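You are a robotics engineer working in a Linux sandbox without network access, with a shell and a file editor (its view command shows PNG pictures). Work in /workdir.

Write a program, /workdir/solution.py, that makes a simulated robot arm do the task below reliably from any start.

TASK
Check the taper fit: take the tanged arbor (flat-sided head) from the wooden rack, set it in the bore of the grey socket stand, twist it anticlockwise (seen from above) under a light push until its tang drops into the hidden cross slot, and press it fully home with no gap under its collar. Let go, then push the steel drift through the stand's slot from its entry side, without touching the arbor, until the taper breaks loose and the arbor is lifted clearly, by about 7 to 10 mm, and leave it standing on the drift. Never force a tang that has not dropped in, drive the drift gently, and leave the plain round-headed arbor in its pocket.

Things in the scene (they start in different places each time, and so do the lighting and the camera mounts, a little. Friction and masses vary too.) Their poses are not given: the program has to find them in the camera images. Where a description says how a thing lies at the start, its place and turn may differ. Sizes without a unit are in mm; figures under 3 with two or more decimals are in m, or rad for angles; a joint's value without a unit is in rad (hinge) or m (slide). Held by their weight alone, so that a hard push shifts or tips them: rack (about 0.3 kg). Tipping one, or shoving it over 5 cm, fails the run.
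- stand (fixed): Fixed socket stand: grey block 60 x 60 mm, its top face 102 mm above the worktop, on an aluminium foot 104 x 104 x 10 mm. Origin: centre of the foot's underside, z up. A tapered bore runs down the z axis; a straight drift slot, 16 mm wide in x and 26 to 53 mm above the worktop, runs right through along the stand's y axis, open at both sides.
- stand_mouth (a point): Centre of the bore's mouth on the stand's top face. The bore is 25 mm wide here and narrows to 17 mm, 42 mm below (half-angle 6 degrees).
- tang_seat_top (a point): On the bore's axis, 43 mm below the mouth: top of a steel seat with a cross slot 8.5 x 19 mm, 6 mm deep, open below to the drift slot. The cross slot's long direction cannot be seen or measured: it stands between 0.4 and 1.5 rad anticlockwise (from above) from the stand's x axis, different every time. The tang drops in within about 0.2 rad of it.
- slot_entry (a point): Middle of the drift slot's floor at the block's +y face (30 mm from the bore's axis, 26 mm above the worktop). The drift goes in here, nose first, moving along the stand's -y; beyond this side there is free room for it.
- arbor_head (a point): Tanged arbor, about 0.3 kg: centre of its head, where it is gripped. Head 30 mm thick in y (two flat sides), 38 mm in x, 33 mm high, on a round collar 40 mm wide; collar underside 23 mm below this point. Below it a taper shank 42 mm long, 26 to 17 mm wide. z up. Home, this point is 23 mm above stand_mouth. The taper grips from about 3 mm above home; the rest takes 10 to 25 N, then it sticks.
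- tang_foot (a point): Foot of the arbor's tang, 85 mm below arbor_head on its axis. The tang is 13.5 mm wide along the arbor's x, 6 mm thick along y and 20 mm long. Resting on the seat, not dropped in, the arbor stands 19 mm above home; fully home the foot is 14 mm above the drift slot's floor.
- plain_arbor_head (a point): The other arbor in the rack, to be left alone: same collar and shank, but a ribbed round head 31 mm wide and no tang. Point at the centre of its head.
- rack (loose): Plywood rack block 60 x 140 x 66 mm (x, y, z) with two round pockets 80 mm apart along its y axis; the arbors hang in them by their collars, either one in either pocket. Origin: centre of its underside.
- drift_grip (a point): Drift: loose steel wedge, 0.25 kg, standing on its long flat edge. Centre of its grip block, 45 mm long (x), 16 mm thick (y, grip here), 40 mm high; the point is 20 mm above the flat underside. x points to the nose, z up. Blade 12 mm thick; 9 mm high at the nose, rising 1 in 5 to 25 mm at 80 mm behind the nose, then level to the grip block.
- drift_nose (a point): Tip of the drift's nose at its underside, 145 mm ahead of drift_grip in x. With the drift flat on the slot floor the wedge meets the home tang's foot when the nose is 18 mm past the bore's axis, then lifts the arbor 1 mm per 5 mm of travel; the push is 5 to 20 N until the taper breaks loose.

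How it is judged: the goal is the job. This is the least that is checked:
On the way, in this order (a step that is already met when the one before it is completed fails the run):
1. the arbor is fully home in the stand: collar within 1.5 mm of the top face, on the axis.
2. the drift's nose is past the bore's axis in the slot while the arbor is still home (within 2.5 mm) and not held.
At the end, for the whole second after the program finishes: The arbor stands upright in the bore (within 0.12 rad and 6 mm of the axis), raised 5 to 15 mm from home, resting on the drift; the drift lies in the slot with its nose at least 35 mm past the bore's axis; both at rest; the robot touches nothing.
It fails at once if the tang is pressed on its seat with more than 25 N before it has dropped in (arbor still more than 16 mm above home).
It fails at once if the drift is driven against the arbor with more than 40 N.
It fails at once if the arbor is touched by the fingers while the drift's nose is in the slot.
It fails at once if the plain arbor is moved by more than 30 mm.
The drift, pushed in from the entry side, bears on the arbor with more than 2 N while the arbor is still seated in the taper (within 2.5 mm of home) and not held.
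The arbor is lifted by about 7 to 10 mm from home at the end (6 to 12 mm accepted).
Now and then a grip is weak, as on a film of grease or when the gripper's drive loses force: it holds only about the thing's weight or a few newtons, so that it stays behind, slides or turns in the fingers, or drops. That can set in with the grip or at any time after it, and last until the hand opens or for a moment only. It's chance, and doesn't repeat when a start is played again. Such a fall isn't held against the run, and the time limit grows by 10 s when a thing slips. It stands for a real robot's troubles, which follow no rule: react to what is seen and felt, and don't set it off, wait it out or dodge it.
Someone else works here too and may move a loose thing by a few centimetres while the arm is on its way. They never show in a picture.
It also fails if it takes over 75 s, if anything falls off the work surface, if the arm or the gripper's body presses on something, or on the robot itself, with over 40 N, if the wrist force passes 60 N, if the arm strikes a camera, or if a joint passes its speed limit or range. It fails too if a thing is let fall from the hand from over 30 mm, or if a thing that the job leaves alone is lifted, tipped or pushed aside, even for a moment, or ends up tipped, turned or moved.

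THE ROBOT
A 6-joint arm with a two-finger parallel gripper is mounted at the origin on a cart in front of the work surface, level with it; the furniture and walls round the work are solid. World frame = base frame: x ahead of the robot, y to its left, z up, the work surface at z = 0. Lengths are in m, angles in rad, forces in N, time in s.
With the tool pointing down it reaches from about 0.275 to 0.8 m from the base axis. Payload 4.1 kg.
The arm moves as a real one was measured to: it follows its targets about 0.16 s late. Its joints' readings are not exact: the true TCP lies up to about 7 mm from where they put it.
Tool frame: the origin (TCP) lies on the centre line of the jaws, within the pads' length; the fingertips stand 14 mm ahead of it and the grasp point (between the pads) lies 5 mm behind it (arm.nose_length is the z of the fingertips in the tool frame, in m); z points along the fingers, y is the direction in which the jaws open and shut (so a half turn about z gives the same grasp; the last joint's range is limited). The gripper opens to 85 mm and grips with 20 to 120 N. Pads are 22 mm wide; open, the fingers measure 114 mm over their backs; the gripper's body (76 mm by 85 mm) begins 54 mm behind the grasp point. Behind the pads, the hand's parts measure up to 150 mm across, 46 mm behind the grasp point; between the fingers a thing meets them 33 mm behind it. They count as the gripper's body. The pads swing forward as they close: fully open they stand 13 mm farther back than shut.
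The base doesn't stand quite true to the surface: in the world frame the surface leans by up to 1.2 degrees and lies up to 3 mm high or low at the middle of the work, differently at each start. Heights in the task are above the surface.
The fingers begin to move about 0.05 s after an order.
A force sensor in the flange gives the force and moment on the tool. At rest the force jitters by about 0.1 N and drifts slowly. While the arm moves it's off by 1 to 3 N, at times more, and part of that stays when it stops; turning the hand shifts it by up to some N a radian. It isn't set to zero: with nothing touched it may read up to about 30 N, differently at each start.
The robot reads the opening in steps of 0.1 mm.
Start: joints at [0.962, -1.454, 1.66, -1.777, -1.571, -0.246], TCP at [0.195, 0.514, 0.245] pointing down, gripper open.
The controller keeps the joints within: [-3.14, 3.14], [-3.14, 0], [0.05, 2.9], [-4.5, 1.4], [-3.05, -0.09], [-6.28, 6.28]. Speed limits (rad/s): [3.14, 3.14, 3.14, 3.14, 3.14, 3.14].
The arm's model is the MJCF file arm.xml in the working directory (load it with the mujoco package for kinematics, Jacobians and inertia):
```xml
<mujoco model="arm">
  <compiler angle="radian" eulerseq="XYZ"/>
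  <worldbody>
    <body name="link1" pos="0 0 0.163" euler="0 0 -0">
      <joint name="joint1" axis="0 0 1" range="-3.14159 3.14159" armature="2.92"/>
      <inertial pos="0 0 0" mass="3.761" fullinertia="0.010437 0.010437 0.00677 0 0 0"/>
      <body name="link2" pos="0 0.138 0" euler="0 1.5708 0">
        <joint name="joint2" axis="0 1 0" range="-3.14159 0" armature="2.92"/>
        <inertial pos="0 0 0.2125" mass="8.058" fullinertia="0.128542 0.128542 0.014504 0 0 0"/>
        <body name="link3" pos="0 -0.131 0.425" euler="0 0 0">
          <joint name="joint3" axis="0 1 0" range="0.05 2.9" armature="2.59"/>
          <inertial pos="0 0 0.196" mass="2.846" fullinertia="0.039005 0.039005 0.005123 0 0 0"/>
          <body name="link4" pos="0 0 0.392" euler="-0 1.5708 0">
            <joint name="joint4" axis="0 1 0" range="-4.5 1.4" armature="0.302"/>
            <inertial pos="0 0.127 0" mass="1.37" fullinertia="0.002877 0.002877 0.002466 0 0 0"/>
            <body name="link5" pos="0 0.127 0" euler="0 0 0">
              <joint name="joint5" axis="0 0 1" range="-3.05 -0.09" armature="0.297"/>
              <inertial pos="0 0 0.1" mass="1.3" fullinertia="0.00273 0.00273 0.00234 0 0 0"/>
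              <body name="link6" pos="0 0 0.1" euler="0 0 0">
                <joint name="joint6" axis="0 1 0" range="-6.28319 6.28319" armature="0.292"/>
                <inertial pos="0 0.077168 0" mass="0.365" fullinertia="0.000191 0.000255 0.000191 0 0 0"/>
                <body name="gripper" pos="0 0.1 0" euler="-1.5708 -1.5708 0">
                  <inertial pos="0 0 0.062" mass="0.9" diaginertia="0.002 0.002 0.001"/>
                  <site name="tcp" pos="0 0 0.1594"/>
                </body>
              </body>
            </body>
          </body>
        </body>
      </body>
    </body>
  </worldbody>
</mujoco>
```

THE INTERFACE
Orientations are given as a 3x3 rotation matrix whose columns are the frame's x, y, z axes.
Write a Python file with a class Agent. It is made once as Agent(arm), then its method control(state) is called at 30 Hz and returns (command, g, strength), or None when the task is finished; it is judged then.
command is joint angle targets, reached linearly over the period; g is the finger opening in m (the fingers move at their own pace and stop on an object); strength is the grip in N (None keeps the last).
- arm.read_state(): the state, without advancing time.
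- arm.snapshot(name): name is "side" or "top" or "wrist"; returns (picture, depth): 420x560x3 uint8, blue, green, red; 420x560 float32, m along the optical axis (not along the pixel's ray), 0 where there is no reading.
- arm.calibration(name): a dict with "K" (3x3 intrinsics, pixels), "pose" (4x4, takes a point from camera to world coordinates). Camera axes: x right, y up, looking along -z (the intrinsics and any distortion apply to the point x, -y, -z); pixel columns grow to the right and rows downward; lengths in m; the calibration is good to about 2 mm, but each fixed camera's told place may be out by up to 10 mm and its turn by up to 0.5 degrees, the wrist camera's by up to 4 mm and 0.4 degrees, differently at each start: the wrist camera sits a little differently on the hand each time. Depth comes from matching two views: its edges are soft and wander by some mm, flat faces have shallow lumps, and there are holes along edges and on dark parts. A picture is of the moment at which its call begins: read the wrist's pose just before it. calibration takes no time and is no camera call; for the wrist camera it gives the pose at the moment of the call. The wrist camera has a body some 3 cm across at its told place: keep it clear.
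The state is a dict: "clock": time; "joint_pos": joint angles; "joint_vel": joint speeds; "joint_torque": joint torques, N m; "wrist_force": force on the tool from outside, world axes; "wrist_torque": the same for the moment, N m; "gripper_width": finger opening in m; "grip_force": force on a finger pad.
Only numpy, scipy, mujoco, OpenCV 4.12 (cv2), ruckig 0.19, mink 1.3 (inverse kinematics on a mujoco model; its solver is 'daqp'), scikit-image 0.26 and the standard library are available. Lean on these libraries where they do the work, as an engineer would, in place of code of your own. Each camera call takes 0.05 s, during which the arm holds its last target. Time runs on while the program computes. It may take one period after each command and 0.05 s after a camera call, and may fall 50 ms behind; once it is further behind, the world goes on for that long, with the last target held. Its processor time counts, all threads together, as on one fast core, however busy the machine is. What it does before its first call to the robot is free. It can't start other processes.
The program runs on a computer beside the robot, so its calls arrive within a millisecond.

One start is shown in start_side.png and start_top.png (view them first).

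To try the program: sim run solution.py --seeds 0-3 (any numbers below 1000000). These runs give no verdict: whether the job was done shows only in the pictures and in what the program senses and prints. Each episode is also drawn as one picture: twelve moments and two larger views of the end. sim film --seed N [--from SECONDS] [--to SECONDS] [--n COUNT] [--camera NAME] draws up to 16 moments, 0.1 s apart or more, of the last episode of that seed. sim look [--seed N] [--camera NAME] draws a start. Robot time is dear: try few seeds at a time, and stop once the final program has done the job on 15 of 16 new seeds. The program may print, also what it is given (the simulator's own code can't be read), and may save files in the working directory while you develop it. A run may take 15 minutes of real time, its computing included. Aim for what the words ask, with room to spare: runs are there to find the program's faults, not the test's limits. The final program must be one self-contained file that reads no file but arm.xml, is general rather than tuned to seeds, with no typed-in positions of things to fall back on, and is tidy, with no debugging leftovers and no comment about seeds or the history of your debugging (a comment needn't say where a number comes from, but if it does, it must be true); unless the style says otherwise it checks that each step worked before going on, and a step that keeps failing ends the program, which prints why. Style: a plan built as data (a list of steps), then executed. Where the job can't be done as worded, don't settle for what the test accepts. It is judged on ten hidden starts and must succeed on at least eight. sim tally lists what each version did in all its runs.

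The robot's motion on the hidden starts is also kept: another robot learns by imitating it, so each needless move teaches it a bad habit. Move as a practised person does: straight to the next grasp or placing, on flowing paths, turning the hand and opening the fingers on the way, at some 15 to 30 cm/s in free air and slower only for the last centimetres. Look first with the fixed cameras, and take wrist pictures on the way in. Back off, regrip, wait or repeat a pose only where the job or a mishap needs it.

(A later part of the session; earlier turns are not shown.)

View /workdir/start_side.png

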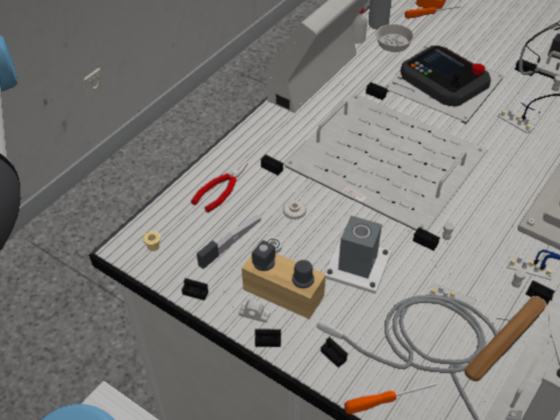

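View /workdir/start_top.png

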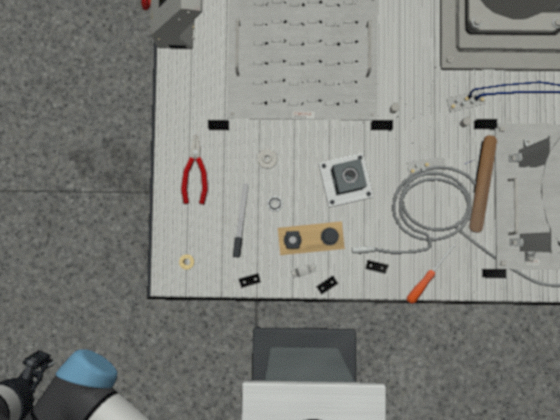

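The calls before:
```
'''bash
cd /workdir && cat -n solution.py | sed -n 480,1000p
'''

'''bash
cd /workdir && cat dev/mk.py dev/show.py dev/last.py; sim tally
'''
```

```text
   480	        self.level.aim(c[self.LEVEL], [speed, speed, turn, turn, turn])
   481	
   482	    def rise_to(self, z, speed=0.22):
   483	        self.height.aim([z], [speed])
   484	
   485	    def nudge(self, by):
   486	        self.level.shift(by[self.LEVEL])
   487	        self.height.shift(by[2:3])
   488	
   489	    def stop_turning(self):
   490	        goal, speed = self.level.goal, self.level.input.max_velocity
   491	        goal[2] = self.level.now[2]
   492	        self.level.halt(self.level.now)
   493	        self.level.aim(goal, speed)
   494	
   495	    def brake(self):
   496	        self.level.brake()
   497	        self.height.brake()
   498	
   499	    def halt(self):
   500	        """Stop dead where the hand really is, which also lets go of any contact force."""
   501	        c = self.actual
   502	        self.level.halt(c[self.LEVEL])
   503	        self.height.halt(c[2:3])
   504	
   505	    def command(self):
   506	        self.level.advance()
   507	        self.height.advance()
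   508	        self.task.set_target(mink.SE3.from_matrix(self.bench @ poses(self.now) @ self.grasp))
   509	        for _ in range(2):
   510	            speed = mink.solve_ik(self.commanded, [self.task], DT / 2, "daqp", 1e-9, limits=self.limits)
   511	            self.commanded.integrate_inplace(speed, DT / 2)
   512	        return self.commanded.q.copy(), self.opening, self.strength
   513	
   514	
   515	# --------------------------------------------------------------------------------------- job
   516	
   517	# Expected errors of a pose along and about its own axes.
   518	UPRIGHT = [3 * MM, 3 * MM, 3 * MM, 0.001, 0.001, 0.1]
   519	FIRM_IN_HAND = [1 * MM, 0.5 * MM, 1 * MM, 0.0001, 0.0001, 0.0005]
   520	SLID_IN_HAND = [4 * MM, 0.5 * MM, 4 * MM, 0.0001, 0.05, 0.0005]
   521	
   522	# The drift and the hand on it as upright cylinders: distance ahead of the grip, radius, underside.
   523	DRIFT_AND_HAND = np.array([(140, 10, 0), (105, 10, 0), (70, 10, 0), (35, 10, 0),
   524	                           (0, 30, 0), (-35, 48, 42), (-55, 68, 70)]) * MM
   525	
   526	
   527	class Agent:
   528	    def __init__(self, arm):
   529	        self.arm = arm
   530	        self.hand = Hand(mujoco.MjModel.from_xml_path("arm.xml"))
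   531	        self.forces, self.grips = deque(maxlen=8), deque(maxlen=2)
   532	        self.mount = None
   533	        self.stand_measured = False
   534	        self.nose_goal = NOSE_AT_TANG + WEDGE * (LIFT + WEDGE_GIVE)
   535	        self.job = self.execute(PLAN)
   536	        for _ in range(2):  # grow the heap now: fresh memory is slow once the clock runs
   537	            np.ones(30_000_000, np.uint8)
   538	
   539	    def control(self, state):
   540	        self.state = state
   541	        self.forces.append(np.array(state["wrist_force"]))
   542	        self.grips.append(state["grip_force"])
   543	        self.hand.sense(state["joint_pos"])
   544	        return self.hand.command() if next(self.job, "over") is None else None
   545	
   546	    def execute(self, plan):
   547	        names, failures, index = [step.name for step in plan], Counter(), 0
   548	        while index < len(plan):
   549	            step = plan[index]
   550	            try:
   551	                yield from step.action(self)
   552	                index += 1
   553	            except Mishap as mishap:
   554	                failures[step.name] += 1
   555	                if mishap.resume is None or failures[step.name] >= step.tries:
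   556	                    print(f"Giving up at '{step.name}': {mishap}.")
   557	                    return
   558	                print(f"{self.state['clock']:.1f} s, '{step.name}': {mishap}; back to '{mishap.resume}'.")
   559	                index = names.index(mishap.resume)
   560	
   561	    # ---- places
   562	
   563	    def on_axis(self, height, turn=0.0):
   564	        return self.stand @ pose(z=height, yaw=turn)
   565	
   566	    def in_slot(self, past_axis, above_floor=0.0):
   567	        return self.stand @ pose(y=NOSE - past_axis, z=SLOT_FLOOR + above_floor, yaw=-np.pi / 2)
   568	
   569	    def in_stand(self, T):
   570	        return coords(inv(self.stand) @ T, near_yaw=TWIST_TO / 2)
   571	
   572	    def nose(self, drift):
   573	        """The nose's offset from the slot's middle, way past the axis and height above the floor."""
   574	        x, y, z = self.in_stand(drift @ pose(x=NOSE))[:3]
   575	        return Nose(x, -y, z - SLOT_FLOOR)
   576	
   577	    def is_in_bore(self, arbor):
   578	        x, y, z = self.in_stand(arbor)[:3]
   579	        return np.hypot(x, y) < 12 * MM and z < HEAD_ON_SEAT + 20 * MM
   580	
   581	    def is_in_slot(self, drift):
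   582	        nose = self.nose(drift)
   583	        return abs(nose.aside) < 8 * MM and nose.past > -28 * MM
   584	
   585	    def carrying_height(self, goal):
   586	        """How high the drift must be carried to the pose `goal` to clear the rack and the clutter."""
   587	        hand = self.hand
   588	        ends = hand.now, hand.on_bench(goal)
   589	        ahead, radius, underside = DRIFT_AND_HAND.T
   590	        path = inv(self.rack) @ hand.bench @ poses(np.linspace(*ends, 20))
   591	        p = carry(path, np.outer(ahead, (1, 0, 0)))[..., :2]
   592	        to_rack = np.linalg.norm(np.maximum(abs(p) - (30 * MM, 70 * MM), 0), axis=-1)
   593	        to_plain = np.linalg.norm(p - (0, self.plain_pocket), axis=-1) - 20 * MM
   594	        height = 40 * MM
   595	        for gap, top in ((to_rack - radius, 66 * MM), (to_plain - radius, 110 * MM)):
   596	            tight = gap.min(0) < np.minimum(10 * MM, gap[[0, -1]].min(0) - 2 * MM)
   597	            height = max([height, *(top + 10 * MM - underside[tight])])
   598	        return height
   599	
   600	    # ---- feeling
   601	
   602	    def tare(self):
   603	        self.zero = np.mean(self.forces, 0)
   604	
   605	    def force(self, samples=1):
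   606	        """The force on the tool since the last tare, along the bench's axes."""
   607	        return (np.mean(list(self.forces)[-samples:], 0) - self.zero) @ self.hand.bench[:3, :3]
   608	
   609	    def grip_falters(self):
   610	        return max(self.grips) < 0.6 * self.hand.strength
   611	
   612	    def jaws_empty(self):
   613	        return self.state["gripper_width"] < 9 * MM
   614	
   615	    # ---- seeing
   616	
   617	    def look(self, name="wrist"):
   618	        self.hand.sense(self.arm.read_state()["joint_pos"])
   619	        told, tool = self.arm.calibration(name), self.hand.tool
   620	        camera = tool @ self.mount if name == "wrist" and self.mount is not None else told["pose"]
   621	        return View(*self.arm.snapshot(name), told["K"], camera, tool)
   622	
   623	    def see_stand(self, view):
   624	        """Update the stand's pose and level the bench frame by it. True if it was seen."""
   625	        hand = self.hand
   626	        worktop = view.worktop(hand.bench, 1 * MM)
   627	        T = worktop @ poses(coords(inv(worktop) @ self.stand) * (1, 1, 0, 1, 0, 0))
   628	        if not self.stand_measured:
   629	            for half, turn, tolerance in ((42 * MM, 0.3, 7 * MM), (7 * MM, 0.1, 3 * MM)):
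   630	                T, _ = view.match(STAND, T @ grid(span(half, 17), span(half, 17), yaw=span(turn, 9)), tolerance)
   631	        T, quality = view.refine(stand_shape(view.eye(T)), T, [3 * MM] * 3 + [0.0003, 0.0003, 0.03], (9, 5, 3, 2))
   632	        if quality < 0.5:
   633	            return False
   634	        if not self.stand_measured:
   635	            # The top camera's error in placing the stand is also its error in placing the drift.
   636	            self.drift = pose(*(T - self.stand)[:3, 3]) @ self.drift
   637	        self.stand, self.stand_measured = T, True
   638	        c = hand.on_bench(T)
   639	        hand.rebase(bench=T @ inv(pose(c[0], c[1], 0, c[3])))
   640	        return True
   641	
   642	    def see_arbor_in_bore(self, view):
   643	        """The pose of the arbor standing in the bore with the jaws open, or None."""
   644	        self.see_stand(view)
   645	        candidates = self.stand @ grid(span(4 * MM, 3), span(4 * MM, 3), HEAD_HOME + np.arange(0, 22, 3) * MM,
   646	                                       TWIST_TO / 2 + span(np.pi / 2, 21))
   647	        T, score = view.match(ARBOR, candidates, 4 * MM)
   648	        T, quality = view.refine(ARBOR, T, UPRIGHT)
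   649	        c = self.in_stand(T)
   650	        return self.on_axis(c[2], c[3]) if score > 0.6 and quality > 0.45 else None
   651	
   652	    def see_arbor(self, view):
   653	        """The pose of the tanged arbor where it was left, or None."""
   654	        hand = self.hand
   655	        if self.is_in_bore(self.arbor):
   656	            return self.see_arbor_in_bore(view)
   657	        hand.rebase(bench=view.worktop(hand.bench, 1 * MM))
   658	        T, score = view.find(ARBOR, hand.bench, HEAD_IN_RACK + 18 * MM, np.arange(12) * np.pi / 12,
   659	                             4 * MM, self.arbor, 0.07, HEAD_IN_RACK)
   660	        if score < 0.7:
   661	            return None
   662	        T, quality = view.refine(ARBOR, T, UPRIGHT)
   663	        if quality < 0.45:
   664	            return None
   665	        self.rack = pose(*(T - self.arbor)[:3, 3]) @ self.rack
   666	        return T @ pose(yaw=np.pi * round(coords(inv(T) @ self.arbor)[3] / np.pi))
   667	
   668	    def drift_in_view(self, view, T):
   669	        hidden = self.nose(T).past + 55 * MM if self.is_in_slot(T) else -np.inf
   670	        return drift_shape(view.eye(T), NOSE - hidden)
   671	
   672	    def see_drift(self, view):
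   673	        """The pose of the drift, standing on the worktop or resting on something, or None."""
   674	        hand, expected = self.hand, self.drift
   675	        T, score = None, 0.0
   676	        if self.is_in_slot(expected):
   677	            self.see_stand(view)
   678	        else:
   679	            hand.rebase(bench=view.worktop(hand.bench, 1 * MM))
   680	            T, score = view.find(drift_shape(), hand.bench, 40 * MM,
   681	                                 hand.on_bench(expected)[3] + span(1.0, 33), 4 * MM, expected, 0.09)
   682	        if score < 0.8 and np.linalg.norm((expected - hand.held)[:2, 3]) < 0.02:
   683	            resting = view.match(self.drift_in_view(view, expected), expected @ DRIFT_RESTS, 4 * MM)
   684	            T, score = max((T, score), resting, key=lambda result: result[1])
   685	        if score < 0.62:
   686	            return None
   687	        return view.refine(self.drift_in_view(view, T), T, [3 * MM] * 3 + [0.001, 0.03, 0.03], (12, 7, 4, 2))[0]
   688	
   689	    def see_held(self, view, shape, slips):
   690	        """Update the grasp from the picture. Returns False if the thing is not in the jaws."""
   691	        expected = self.hand.held
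   692	        T, score = view.match(shape, expected @ slips, 3 * MM)
   693	        if score < 0.55 or self.jaws_empty():
   694	            return False
   695	        T, _ = view.refine(shape, T, SLID_IN_HAND, (16, 8, 4, 2))
   696	        if abs(coords(inv(expected) @ T)[4]) < 0.012:
   697	            T, _ = view.refine(shape, expected @ pose(*(inv(expected) @ T)[:3, 3]), FIRM_IN_HAND, (2,))
   698	        self.hand.rebase(grasp=inv(T) @ view.tool)
   699	        return True
   700	
   701	    # ---- keeping hold
   702	
   703	    def keep_arbor(self, view):
   704	        """Check the hold on the arbor by a picture; if it is lost, go back to grip it."""
   705	        hand = self.hand
   706	        if not self.see_held(view, HELD_ARBOR, ARBOR_SLIPS) or hand.grasp[2, 3] > 22 * MM:
   707	            yield from self.leave_arbor("the arbor slipped out of the jaws")
   708	
   709	    def leave_arbor(self, why):
   710	        hand = self.hand
   711	        hand.brake()
   712	        if np.hypot(*self.in_stand(hand.held)[:2]) < 0.03:
   713	            self.arbor = self.on_axis(HEAD_ON_SEAT, self.in_stand(hand.held)[3])
   714	        yield from self.let_go(58 * MM)
   715	        raise Mishap(why, "grip the arbor")
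   716	
   717	    def keep_drift(self, view):
   718	        """Check the hold on the drift by a picture; if it has slipped far, grip it afresh."""
   719	        hand = self.hand
   720	        seen = self.see_held(view, self.drift_in_view(view, hand.held), DRIFT_SLIPS)
   721	        slid = np.linalg.norm((hand.grasp - DRIFT_GRASP)[:3, 3])
   722	        turned = abs(coords(hand.grasp @ inv(DRIFT_GRASP))[4])
   723	        if seen and slid < 8 * MM and turned < 0.1 and (self.is_in_slot(hand.held) or not self.grip_falters()):
   724	            return
   725	        hand.brake()
   726	        self.drift = hand.held
   727	        if seen and (yield from self.put_drift_down()):
   728	            hand.rebase(grasp=DRIFT_GRASP)
   729	            self.drift = hand.held
   730	            resting = self.see_drift(self.look())
   731	            if resting is not None and (yield from self.take(resting, 16 * MM, 120)):
   732	                raise Mishap("the drift slipped and was gripped afresh", "carry it to the slot")
   733	        self.drift = hand.bench @ poses(hand.on_bench(self.drift) * (1, 1, 0, 1, 0, 0))
   734	        yield from self.let_go(36 * MM)
   735	        raise Mishap("the drift slipped out of the jaws", "grip the drift")
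   736	
   737	    def put_drift_down(self):
   738	        """Let the drift rest, with the jaws just open so that it cannot topple. False if it fell."""
   739	        hand = self.hand
   740	        in_slot, past = self.is_in_slot(hand.held), self.nose(hand.held).past
   741	        if not in_slot or past < NOSE_BALANCED:
   742	            if in_slot:
   743	                hand.travel(self.in_slot(-42 * MM), 0.05)
   744	            yield from self.until(lambda: hand.off_level() < 3 * MM or self.jaws_empty(), 3)
   745	            # Held gently, a drift that hangs nose down swings flat as it meets the worktop.
   746	            sunk = max(0.0, (hand.grasp - DRIFT_GRASP)[2, 3])
   747	            hand.rebase(grasp=DRIFT_GRASP)
   748	            hand.travel(hand.bench @ poses(hand.now * (1, 1, 1, 1, 0, 0)))
   749	            hand.strength = 20
   750	            self.tare()
   751	
   752	            def landed():
   753	                hand.rise_to(sunk, np.interp(hand.now[2] - sunk, (8 * MM, 22 * MM), (0.015, 0.07)))
   754	                return hand.off_height() < 2 * MM or self.jaws_empty()
   755	
   756	            yield from self.until(landed, 4, 12)
   757	        if self.jaws_empty():
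   758	            hand.brake()
   759	            return False
   760	        hand.opening = 24 * MM
   761	        yield from self.pause(0.35)
   762	        return True
   763	
   764	    # ---- moving
   765	
   766	    def until(self, done, timeout=8.0, limit=None):
   767	        """Keep moving until done(); stop on meeting more than `limit` N. True if done."""
   768	        end = self.state["clock"] + timeout
   769	        while not done():
   770	            if limit and np.linalg.norm(self.force()) > limit:
   771	                self.hand.halt()
   772	                yield
   773	                return False
   774	            if self.state["clock"] > end:
   775	                return False
   776	            yield
   777	        return True
   778	
   779	    def pause(self, seconds):
   780	        yield from self.until(lambda: False, seconds)
   781	
   782	    def approach(self, name, see, hover, first_look):
   783	        """Fly to `hover` above the thing self.<name>, correcting the course by wrist pictures."""
   784	        hand, last_look = self.hand, 8 * MM
   785	        gate = first_look
   786	        for _ in range(6):
   787	            thing = getattr(self, name)
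   788	            if abs((inv(thing) @ hand.held)[1, 3]) > last_look:
   789	                yield from self.until(lambda: hand.actual[2] > hand.on_bench(thing)[2] + hover - 5 * MM)
   790	            hand.travel(thing)
   791	            yield from self.until(lambda: hand.off_level() < gate)
   792	            seen = see(self.look())
   793	            if seen is not None:
   794	                setattr(self, name, seen)
   795	                hand.travel(seen)
   796	                hand.rise_to(hand.on_bench(seen)[2] + hover, 0.12)
   797	                if gate == last_look and np.linalg.norm((seen - thing)[:2, 3]) < 6 * MM:
   798	                    return True
   799	            gate = max(gate / 4, last_look) if seen is None else last_look
   800	            yield
   801	        return False
   802	
   803	    def take(self, thing, thickness, strength):
   804	        """Descend on the thing and close the jaws. True if they hold something that thick."""
   805	        hand = self.hand
   806	        self.tare()
   807	        hand.travel(thing)
   808	        hand.rise_to(hand.on_bench(thing)[2], 0.12)
   809	        if not (yield from self.until(lambda: hand.off_height() + hand.off_level() < 3 * MM, 3, 12)):
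   810	            return False
   811	        hand.opening, hand.strength = 0.0, strength
   812	        widths = deque(maxlen=3)
   813	
   814	        def closed():
   815	            widths.append(self.state["gripper_width"])
   816	            return len(widths) == 3 and np.ptp(widths) < 0.3 * MM and widths[-1] < thickness + 3 * MM
   817	
   818	        yield from self.until(closed, 1.0)
   819	        return abs(widths[-1] - thickness) < 3 * MM
   820	
   821	    def let_go(self, opening):
   822	        self.hand.opening = opening
   823	        yield from self.until(lambda: self.state["gripper_width"] > opening - 8 * MM, 1.0)
   824	
   825	    def push_lightly(self):
   826	        """One period of keeping the arbor pressed down with a few newtons."""
   827	        felt = self.force(2)[2]
   828	        speed = np.interp(felt, (1.5, 3, 7, 20), (5 * MM, 0.8 * MM, 0, -4 * MM))
   829	        self.hand.nudge(np.array([0, 0, -speed * DT, 0, 0, 0]))
   830	
   831	    # ---- steps
   832	
   833	    def survey(self):
   834	        """Calibrate the wrist camera on the pads, and find the things from above."""
   835	        hand = self.hand
   836	        hand.start(self.state["joint_pos"])
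   837	        self.mount = None
   838	        self.mount, quality = self.look().camera_from_pads(self.state["gripper_width"])
   839	        if quality < 0.5:
   840	            raise Mishap("the wrist camera cannot make out the pads", "survey")
   841	        view = self.look("top")
   842	        bench = view.worktop(np.eye(4), 3 * MM)
   843	        for name, shape, top, yaws in (("stand", STAND, STAND_TOP, np.arange(12) * np.pi / 24),
   844	                                       ("rack", RACK, 66 * MM, np.arange(12) * np.pi / 12),
   845	                                       ("drift", drift_shape(), 33 * MM, np.arange(48) * np.pi / 24)):
   846	            T, score = view.find(shape, bench, top, yaws, 9 * MM)
   847	            if score < 0.5:
   848	                raise Mishap(f"the top camera does not show the {name}", "survey")
   849	            setattr(self, name, T)
   850	        shift = span(18 * MM, 19)
   851	        stand, _ = view.match(STAND, self.stand @ grid(shift, shift, yaw=span(np.pi / 4, 25)), 9 * MM)
   852	        self.face_the_drift(stand @ grid(yaw=np.arange(4) * np.pi / 2))
   853	        pocket = max((-40 * MM, 40 * MM), key=lambda y: view.contrast(
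   854	            self.rack @ pose(y=y, z=HEAD_IN_RACK), ARBOR.light, ARBOR.dark))
   855	        self.plain_pocket = -pocket
   856	        half_turns = round(self.in_stand(self.rack)[3] / np.pi)
   857	        self.arbor = self.rack @ pose(y=pocket, z=HEAD_IN_RACK, yaw=np.pi * half_turns)
   858	        hand.rebase(bench=bench)
   859	        yield
   860	
   861	    def face_the_drift(self, candidates):
   862	        """Of poses of the stand that look alike, take the one whose entry side faces the drift."""
   863	        self.stand = max(candidates, key=lambda T: (inv(T) @ self.drift @ pose(x=NOSE))[1, 3])
   864	
   865	    def grip_arbor(self):
   866	        hand = self.hand
   867	        hand.rebase(grasp=ARBOR_GRASP)
   868	        hand.opening = 58 * MM
   869	        head = hand.on_bench(self.arbor)[2]
   870	        hand.rise_to(np.clip(hand.now[2], head + 40 * MM, head + 0.11), 0.06)
   871	        if not (yield from self.approach("arbor", self.see_arbor, 40 * MM, 0.09)):
   872	            raise Mishap("the tanged arbor is neither in the rack nor in the bore")
   873	        if not (yield from self.take(self.arbor, 30 * MM, 100)):
   874	            yield from self.let_go(58 * MM)
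   875	            raise Mishap("the jaws missed the arbor's head", "grip the arbor")
   876	
   877	    def carry_arbor(self):
   878	        hand = self.hand
   879	        if self.is_in_bore(hand.held):
   880	            return (yield from self.keep_arbor(self.look()))
   881	        above, start = STAND_TOP + TANG_REACH + 14 * MM, hand.now[2]
   882	        hand.rise_to(above)
   883	        yield from self.until(lambda: hand.actual[2] > above - 55 * MM or self.grip_falters())
   884	        if not self.grip_falters():
   885	            yield from self.keep_arbor(self.look())
   886	            hand.rise_to(above)
   887	            yield
   888	            yield from self.until(lambda: hand.now[2] > above - 15 * MM or self.grip_falters())
   889	        if self.grip_falters() and start < HEAD_ON_SEAT:
   890	            hand.rise_to(start + 6 * MM, 0.1)
   891	            yield from self.until(lambda: hand.off_height() < 6 * MM, 3, 15)
   892	            yield from self.leave_arbor("the grip on the arbor gave way")
   893	        gates = deque([0.07, 6 * MM, 3 * MM, 3 * MM])
   894	        while gates:
   895	            goal, gate = self.on_axis(above, TWIST_FROM), gates.popleft()
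   896	            hand.travel(goal)
   897	            yield from self.until(lambda: hand.off_level() < gate)
   898	            view = self.look()
   899	            yield from self.keep_arbor(view)
   900	            hand.rise_to(above)
   901	            yield
   902	            if self.see_stand(view) and gate < 0.01:
   903	                # The drift slot shows as a light patch; it must not be in the face along x.
   904	                if view.contrast(self.stand, dots((30,), (-4, 4), (32, 44)), dots((30,), (-20, 20), (32, 44))) > 0.15:
   905	                    self.face_the_drift(self.stand @ grid(yaw=(-np.pi / 2, np.pi / 2)))
   906	                elif np.linalg.norm(self.in_stand(hand.held)[:2]) < 8 * MM:
   907	                    return
   908	        raise Mishap("the wrist camera cannot line the arbor up with the bore")
   909	
   910	    def set_on_seat(self):
   911	        """Lower the arbor in ever slower stages, checking its place in the jaws after each."""
   912	        hand = self.hand
   913	        turn = self.in_stand(hand.held)[3] if self.is_in_bore(hand.held) else TWIST_FROM
   914	        hand.travel(self.on_axis(0, turn), 0.05, 0.5)
   915	        self.tare()
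   916	        while hand.actual[2] > HEAD_ON_SEAT + 4 * MM:
   917	            far, weak = hand.actual[2] > HEAD_ON_SEAT + 19 * MM, self.grip_falters()
   918	            aim, check, speed = (6 * MM, 18 * MM, 0.08) if far else (1.5 * MM, 3 * MM, 0.03)
   919	            hand.rise_to(HEAD_ON_SEAT + aim, speed)
   920	            clear = yield from self.until(
   921	                lambda: hand.actual[2] < HEAD_ON_SEAT + check or self.grip_falters() != weak, 3, 8)
   922	            view = self.look()
   923	            self.see_stand(view)
   924	            yield from self.keep_arbor(view)
   925	            hand.travel(self.on_axis(0, turn), 0.05, 0.5)
   926	            if not clear and hand.actual[2] > HEAD_ON_SEAT + 4 * MM:
   927	                yield from self.withdraw_arbor()
   928	                raise Mishap("the arbor caught on its way into the bore", "carry it to the stand")
   929	        hand.rise_to(hand.now[2], 0.03)
   930	        while self.force(2)[2] < 4 and hand.actual[2] > HEAD_ON_SEAT - 3 * MM:
   931	            self.push_lightly()
   932	            yield
   933	
   934	    def withdraw_arbor(self):
   935	        hand = self.hand
   936	        hand.rise_to(HEAD_ON_SEAT + 50 * MM, 0.1)
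   937	        yield from self.until(lambda: hand.off_height() < 5 * MM)
   938	
   939	    def twist(self):
   940	        """Turn under a light push until the arbor sinks, and the camera agrees that it has."""
   941	        hand = self.hand
   942	        seat, looked_at = hand.held, self.in_stand(hand.held)[3]
   943	        deadline = self.state["clock"] + 8
   944	        while self.state["clock"] < deadline:
   945	            if self.grip_falters():
   946	                yield from self.leave_arbor("the grip on the arbor gave way")
   947	            turn = self.in_stand(hand.held)[3]
   948	            sunk = hand.on_bench(seat)[2] - hand.actual[2]
   949	            low = hand.actual[2] < HEAD_ON_SEAT - 2.5 * MM
   950	            if low or turn > looked_at + 0.45:
   951	                view, looked_at, before = self.look(), turn, hand.grasp[2, 3]
   952	                self.see_stand(view)
   953	                yield from self.keep_arbor(view)
   954	                if low and hand.actual[2] < HEAD_ON_SEAT - 2 * MM:
   955	                    return
   956	                if abs(hand.grasp[2, 3] - before) > 0.7 * MM:
   957	                    seat = hand.held
   958	            elif turn > TWIST_TO - 0.02 and sunk < 0.7 * MM:
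   959	                break
   960	            dropping = sunk > 0.7 * MM and self.force(2)[2] < 3
   961	            hand.travel(self.on_axis(0, TWIST_TO), 0.02, 0.5)
   962	            if dropping:
   963	                hand.stop_turning()
   964	            self.push_lightly()
   965	            yield
   966	        yield from self.withdraw_arbor()
   967	        raise Mishap("the tang did not drop into the cross slot", "carry it to the stand")
   968	
   969	    def press_home(self):
   970	        hand = self.hand
   971	        hand.travel(self.on_axis(0, self.in_stand(hand.held)[3]), 0.02, 0.5)
   972	        hand.stop_turning()
   973	        self.zero[:2] = np.mean(self.forces, 0)[:2]
   974	        hand.rise_to(min(hand.now[2], HEAD_HOME + 3 * MM), 0.025)
   975	        yield from self.until(lambda: hand.off_height() < 1.5 * MM, 2, 10)
   976	        if hand.actual[2] > HEAD_HOME + 8 * MM:
   977	            raise Mishap("the tang binds in the cross slot", "twist until the tang drops")
   978	
   979	        def pressed():
   980	            # The arm flexes sideways under the push; giving way keeps the taper from binding.
   981	            felt = self.force(2)
   982	            sideways = np.clip(felt[:2] - np.clip(felt[:2], -2, 2), -12, 12) * 0.35 * MM
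   983	            hand.nudge(np.r_[sideways, (felt[2] - PRESS - 5) * 0.2 * MM, 0, 0, 0] * DT)
   984	            return felt[2] > PRESS or hand.actual[2] < HEAD_HOME - 25 * MM or self.grip_falters()
   985	
   986	        yield from self.until(pressed, 5)
   987	
   988	    def release_arbor(self):
   989	        """Let go, and check on the way up that the collar is down on the stand."""
   990	        hand = self.hand
   991	        hand.halt()
   992	        yield from self.let_go(50 * MM)
   993	        hand.rise_to(HEAD_HOME + 65 * MM)
   994	        yield from self.until(lambda: hand.actual[2] > HEAD_HOME + 28 * MM)
   995	        seen = self.see_arbor_in_bore(self.look())
   996	        if seen is None:
   997	            raise Mishap("the arbor does not show in the bore", "let go of the arbor")
   998	        self.arbor = seen
   999	        gap = self.in_stand(seen)[2] - HEAD_HOME
  1000	        print(f"Gap under the collar: {gap / MM:.1f} mm.")
```

```text
# builds dev/run.py = solution + recorder
import sys
s=open('/workdir/solution.py').read()
s+='''

import pickle, os, time
FAULTS='''+(sys.argv[1] if len(sys.argv)>1 else '{}')+'''
_Base=Agent
class Agent(_Base):
    def __init__(s,arm):
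        s._im=np.ones((70,420,560,3),np.uint8);s._dp=np.ones((70,420,560),np.float32);s._shots=[];s._log=[]
        s._keep=[np.ones(1000) for _ in range(2000)];s._keep=None
        super().__init__(arm)
    def _inject(s,st,r):
        # FAULTS[key] = list of [step, delay, duration or None, opening]
        if not hasattr(s,'_f'):
            s._f=[list(f)+[None,False] for f in FAULTS.get('%d'%abs(st['wrist_force'][0]*1e4),[])]
        w=s._where().split('/')[0]
        for f in s._f:
            if f[5]: continue
            if f[4] is None and w==f[0]: f[4]=st['clock']+f[1]
            if f[4] is not None and st['clock']>=f[4]:
                if r[1]>0.005 or (f[2] and st['clock']>f[4]+f[2]): f[5]=True;print('   [fault %s %.1f..%.1f]'%(f[0],f[4],st['clock']))
                else: r=(r[0],f[3],r[2])
        return r
    def _where(s):
        g=s.job;n=[]
        while g is not None and hasattr(g,'gi_code'): n.append(g.gi_code.co_name);g=g.gi_yieldfrom
        return '/'.join(n[1:])
    def look(s,name='wrist'):
        import sys
        v=super().look(name);k=len(s._shots)
        if k<70:
            s._im[k]=v.picture;s._dp[k]=v.depth
            f=sys._getframe(1);n=[]
            while f and f.f_code.co_name!='execute': n.append(f.f_code.co_name);f=f.f_back
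            s._shots.append(dict(tag='/'.join(n[::-1]),t=s.state['clock'],K=v.K,camera=v.camera,tool=v.tool,bench=s.hand.bench,grasp=s.hand.grasp,width=s.state['gripper_width'],**{a:getattr(s,a,None) for a in('stand','arbor','drift','rack')}))
        return v
    def control(s,st):
        t=time.process_time()
        try: r=super().control(st)
        except Exception:
            import traceback;print(traceback.format_exc());r=None
        h=s.hand
        if r is not None: r=s._inject(st,r)
        s._log.append(dict(t=st['clock'],w=s._where(),now=h.now,act=h.actual,F=st['wrist_force'],M=st['wrist_torque'],zero=getattr(s,'zero',np.zeros(3)),g=st['gripper_width'],gf=st['grip_force'],q=st['joint_pos'],tool=h.tool,cpu=time.process_time()-t))
        if r is None:
            n=len(s._shots);name='/workdir/data/r_%d.pkl'%abs(s._log[0]['F'][0]*1e4)
            print('log',name,'end %.1f'%st['clock'])
            pickle.dump((s._shots,s._log,s._im[:n],s._dp[:n].astype(np.float32)),open(name,'wb'))
        return r
'''
open('/workdir/dev/run.py','w').write(s)
import sys,pickle;sys.path.insert(0,'.')
import numpy as np,cv2,solution as S
np.set_printoptions(precision=1,suppress=True,linewidth=220)
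sh,log,im,dp=pickle.load(open(sys.argv[1],'rb'))
if len(sys.argv)>2:
    a,b,k=float(sys.argv[2]),float(sys.argv[3]),int(sys.argv[4])
    for l in [l for l in log if a<=l['t']<=b][::k]:
        print('%5.2f %-22s'%(l['t'],l['w'][:22]),' '.join('%7.2f'%x for x in l['act'][:3]*1e3),'%6.3f'%l['act'][3],'| e',' '.join('%6.2f'%x for x in (l['now']-l['act'])[:3]*1e3),'| F',' '.join('%5.1f'%x for x in l['F']-l['zero']),'| M',' '.join('%5.2f'%x for x in l['M']),'g %.1f %.0f'%(l['g']*1e3,l['gf']))
else:
    w=None
    for l in log:
        if l['w'].split('/')[0]!=w: w=l['w'].split('/')[0];print('%.1f'%l['t'],w,end='; ')
    print('\nslow',[(round(l['t'],1),round(l['cpu'],2)) for l in log if l['cpu']>.05])
    ims=[]
    for s,i in zip(sh,im):
        if i is not None and s['K'][0,0]<500:
            i=(255*(i/255)**.7).astype(np.uint8);cv2.putText(i,'%d %.1f %s'%(sh.index(s) if 0 else [id(x) for x in sh].index(id(s)),s['t'],s['tag']),(5,15),0,.5,(0,0,255));ims.append(i)
    while len(ims)%5:ims.append(ims[0]*0)
    cv2.imwrite('pics/a.png',np.vstack([np.hstack(ims[i:i+5]) for i in range(0,len(ims),5)]))
from lib import *
rows=[]
for f in sys.argv[2:]:
    sh,log=load(f);n=int(sys.argv[1]);r=[]
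    for s in sh[-n:]:
        i=(255*(s['v'].picture/255)**.7).astype(np.uint8);cv2.putText(i,'%.1f %s'%(s['t'],s['tag']),(5,15),0,.5,(0,0,255));r.append(i)
    rows+=[np.hstack(r[k:k+4]) for k in range(0,n,4)]
cv2.imwrite('pics/a.png',np.vstack(rows))
version 1, dev/probe0.py: 6 runs, on seeds 0-5; peak wrist force 0 N, highest fall 0 mm, largest shift of a thing to be left alone 0 mm
version 2, dev/imp.py: 1 runs, on seeds 0; peak wrist force 0 N, highest fall 0 mm, largest shift of a thing to be left alone 0 mm
version 3, dev/probe1.py: 3 runs, on seeds 1-3; peak wrist force 2 N, highest fall 0 mm, largest shift of a thing to be left alone 0 mm
version 4, dev/run.py: 2 runs, on seeds 1-2; peak wrist force 60 N, highest fall 10 mm, largest shift of a thing to be left alone 0 mm
version 5, dev/run.py: 4 runs, on seeds 3-6; peak wrist force 33 N, highest fall 0 mm, largest shift of a thing to be left alone 0 mm
version 6, dev/run.py: 2 runs, on seeds 3-4; peak wrist force 35 N, highest fall 9 mm, largest shift of a thing to be left alone 1 mm
version 7, dev/run.py: 3 runs, on seeds 1-2,6; peak wrist force 34 N, highest fall 23 mm, largest shift of a thing to be left alone 0 mm
The program as it stands hasn't run.
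```

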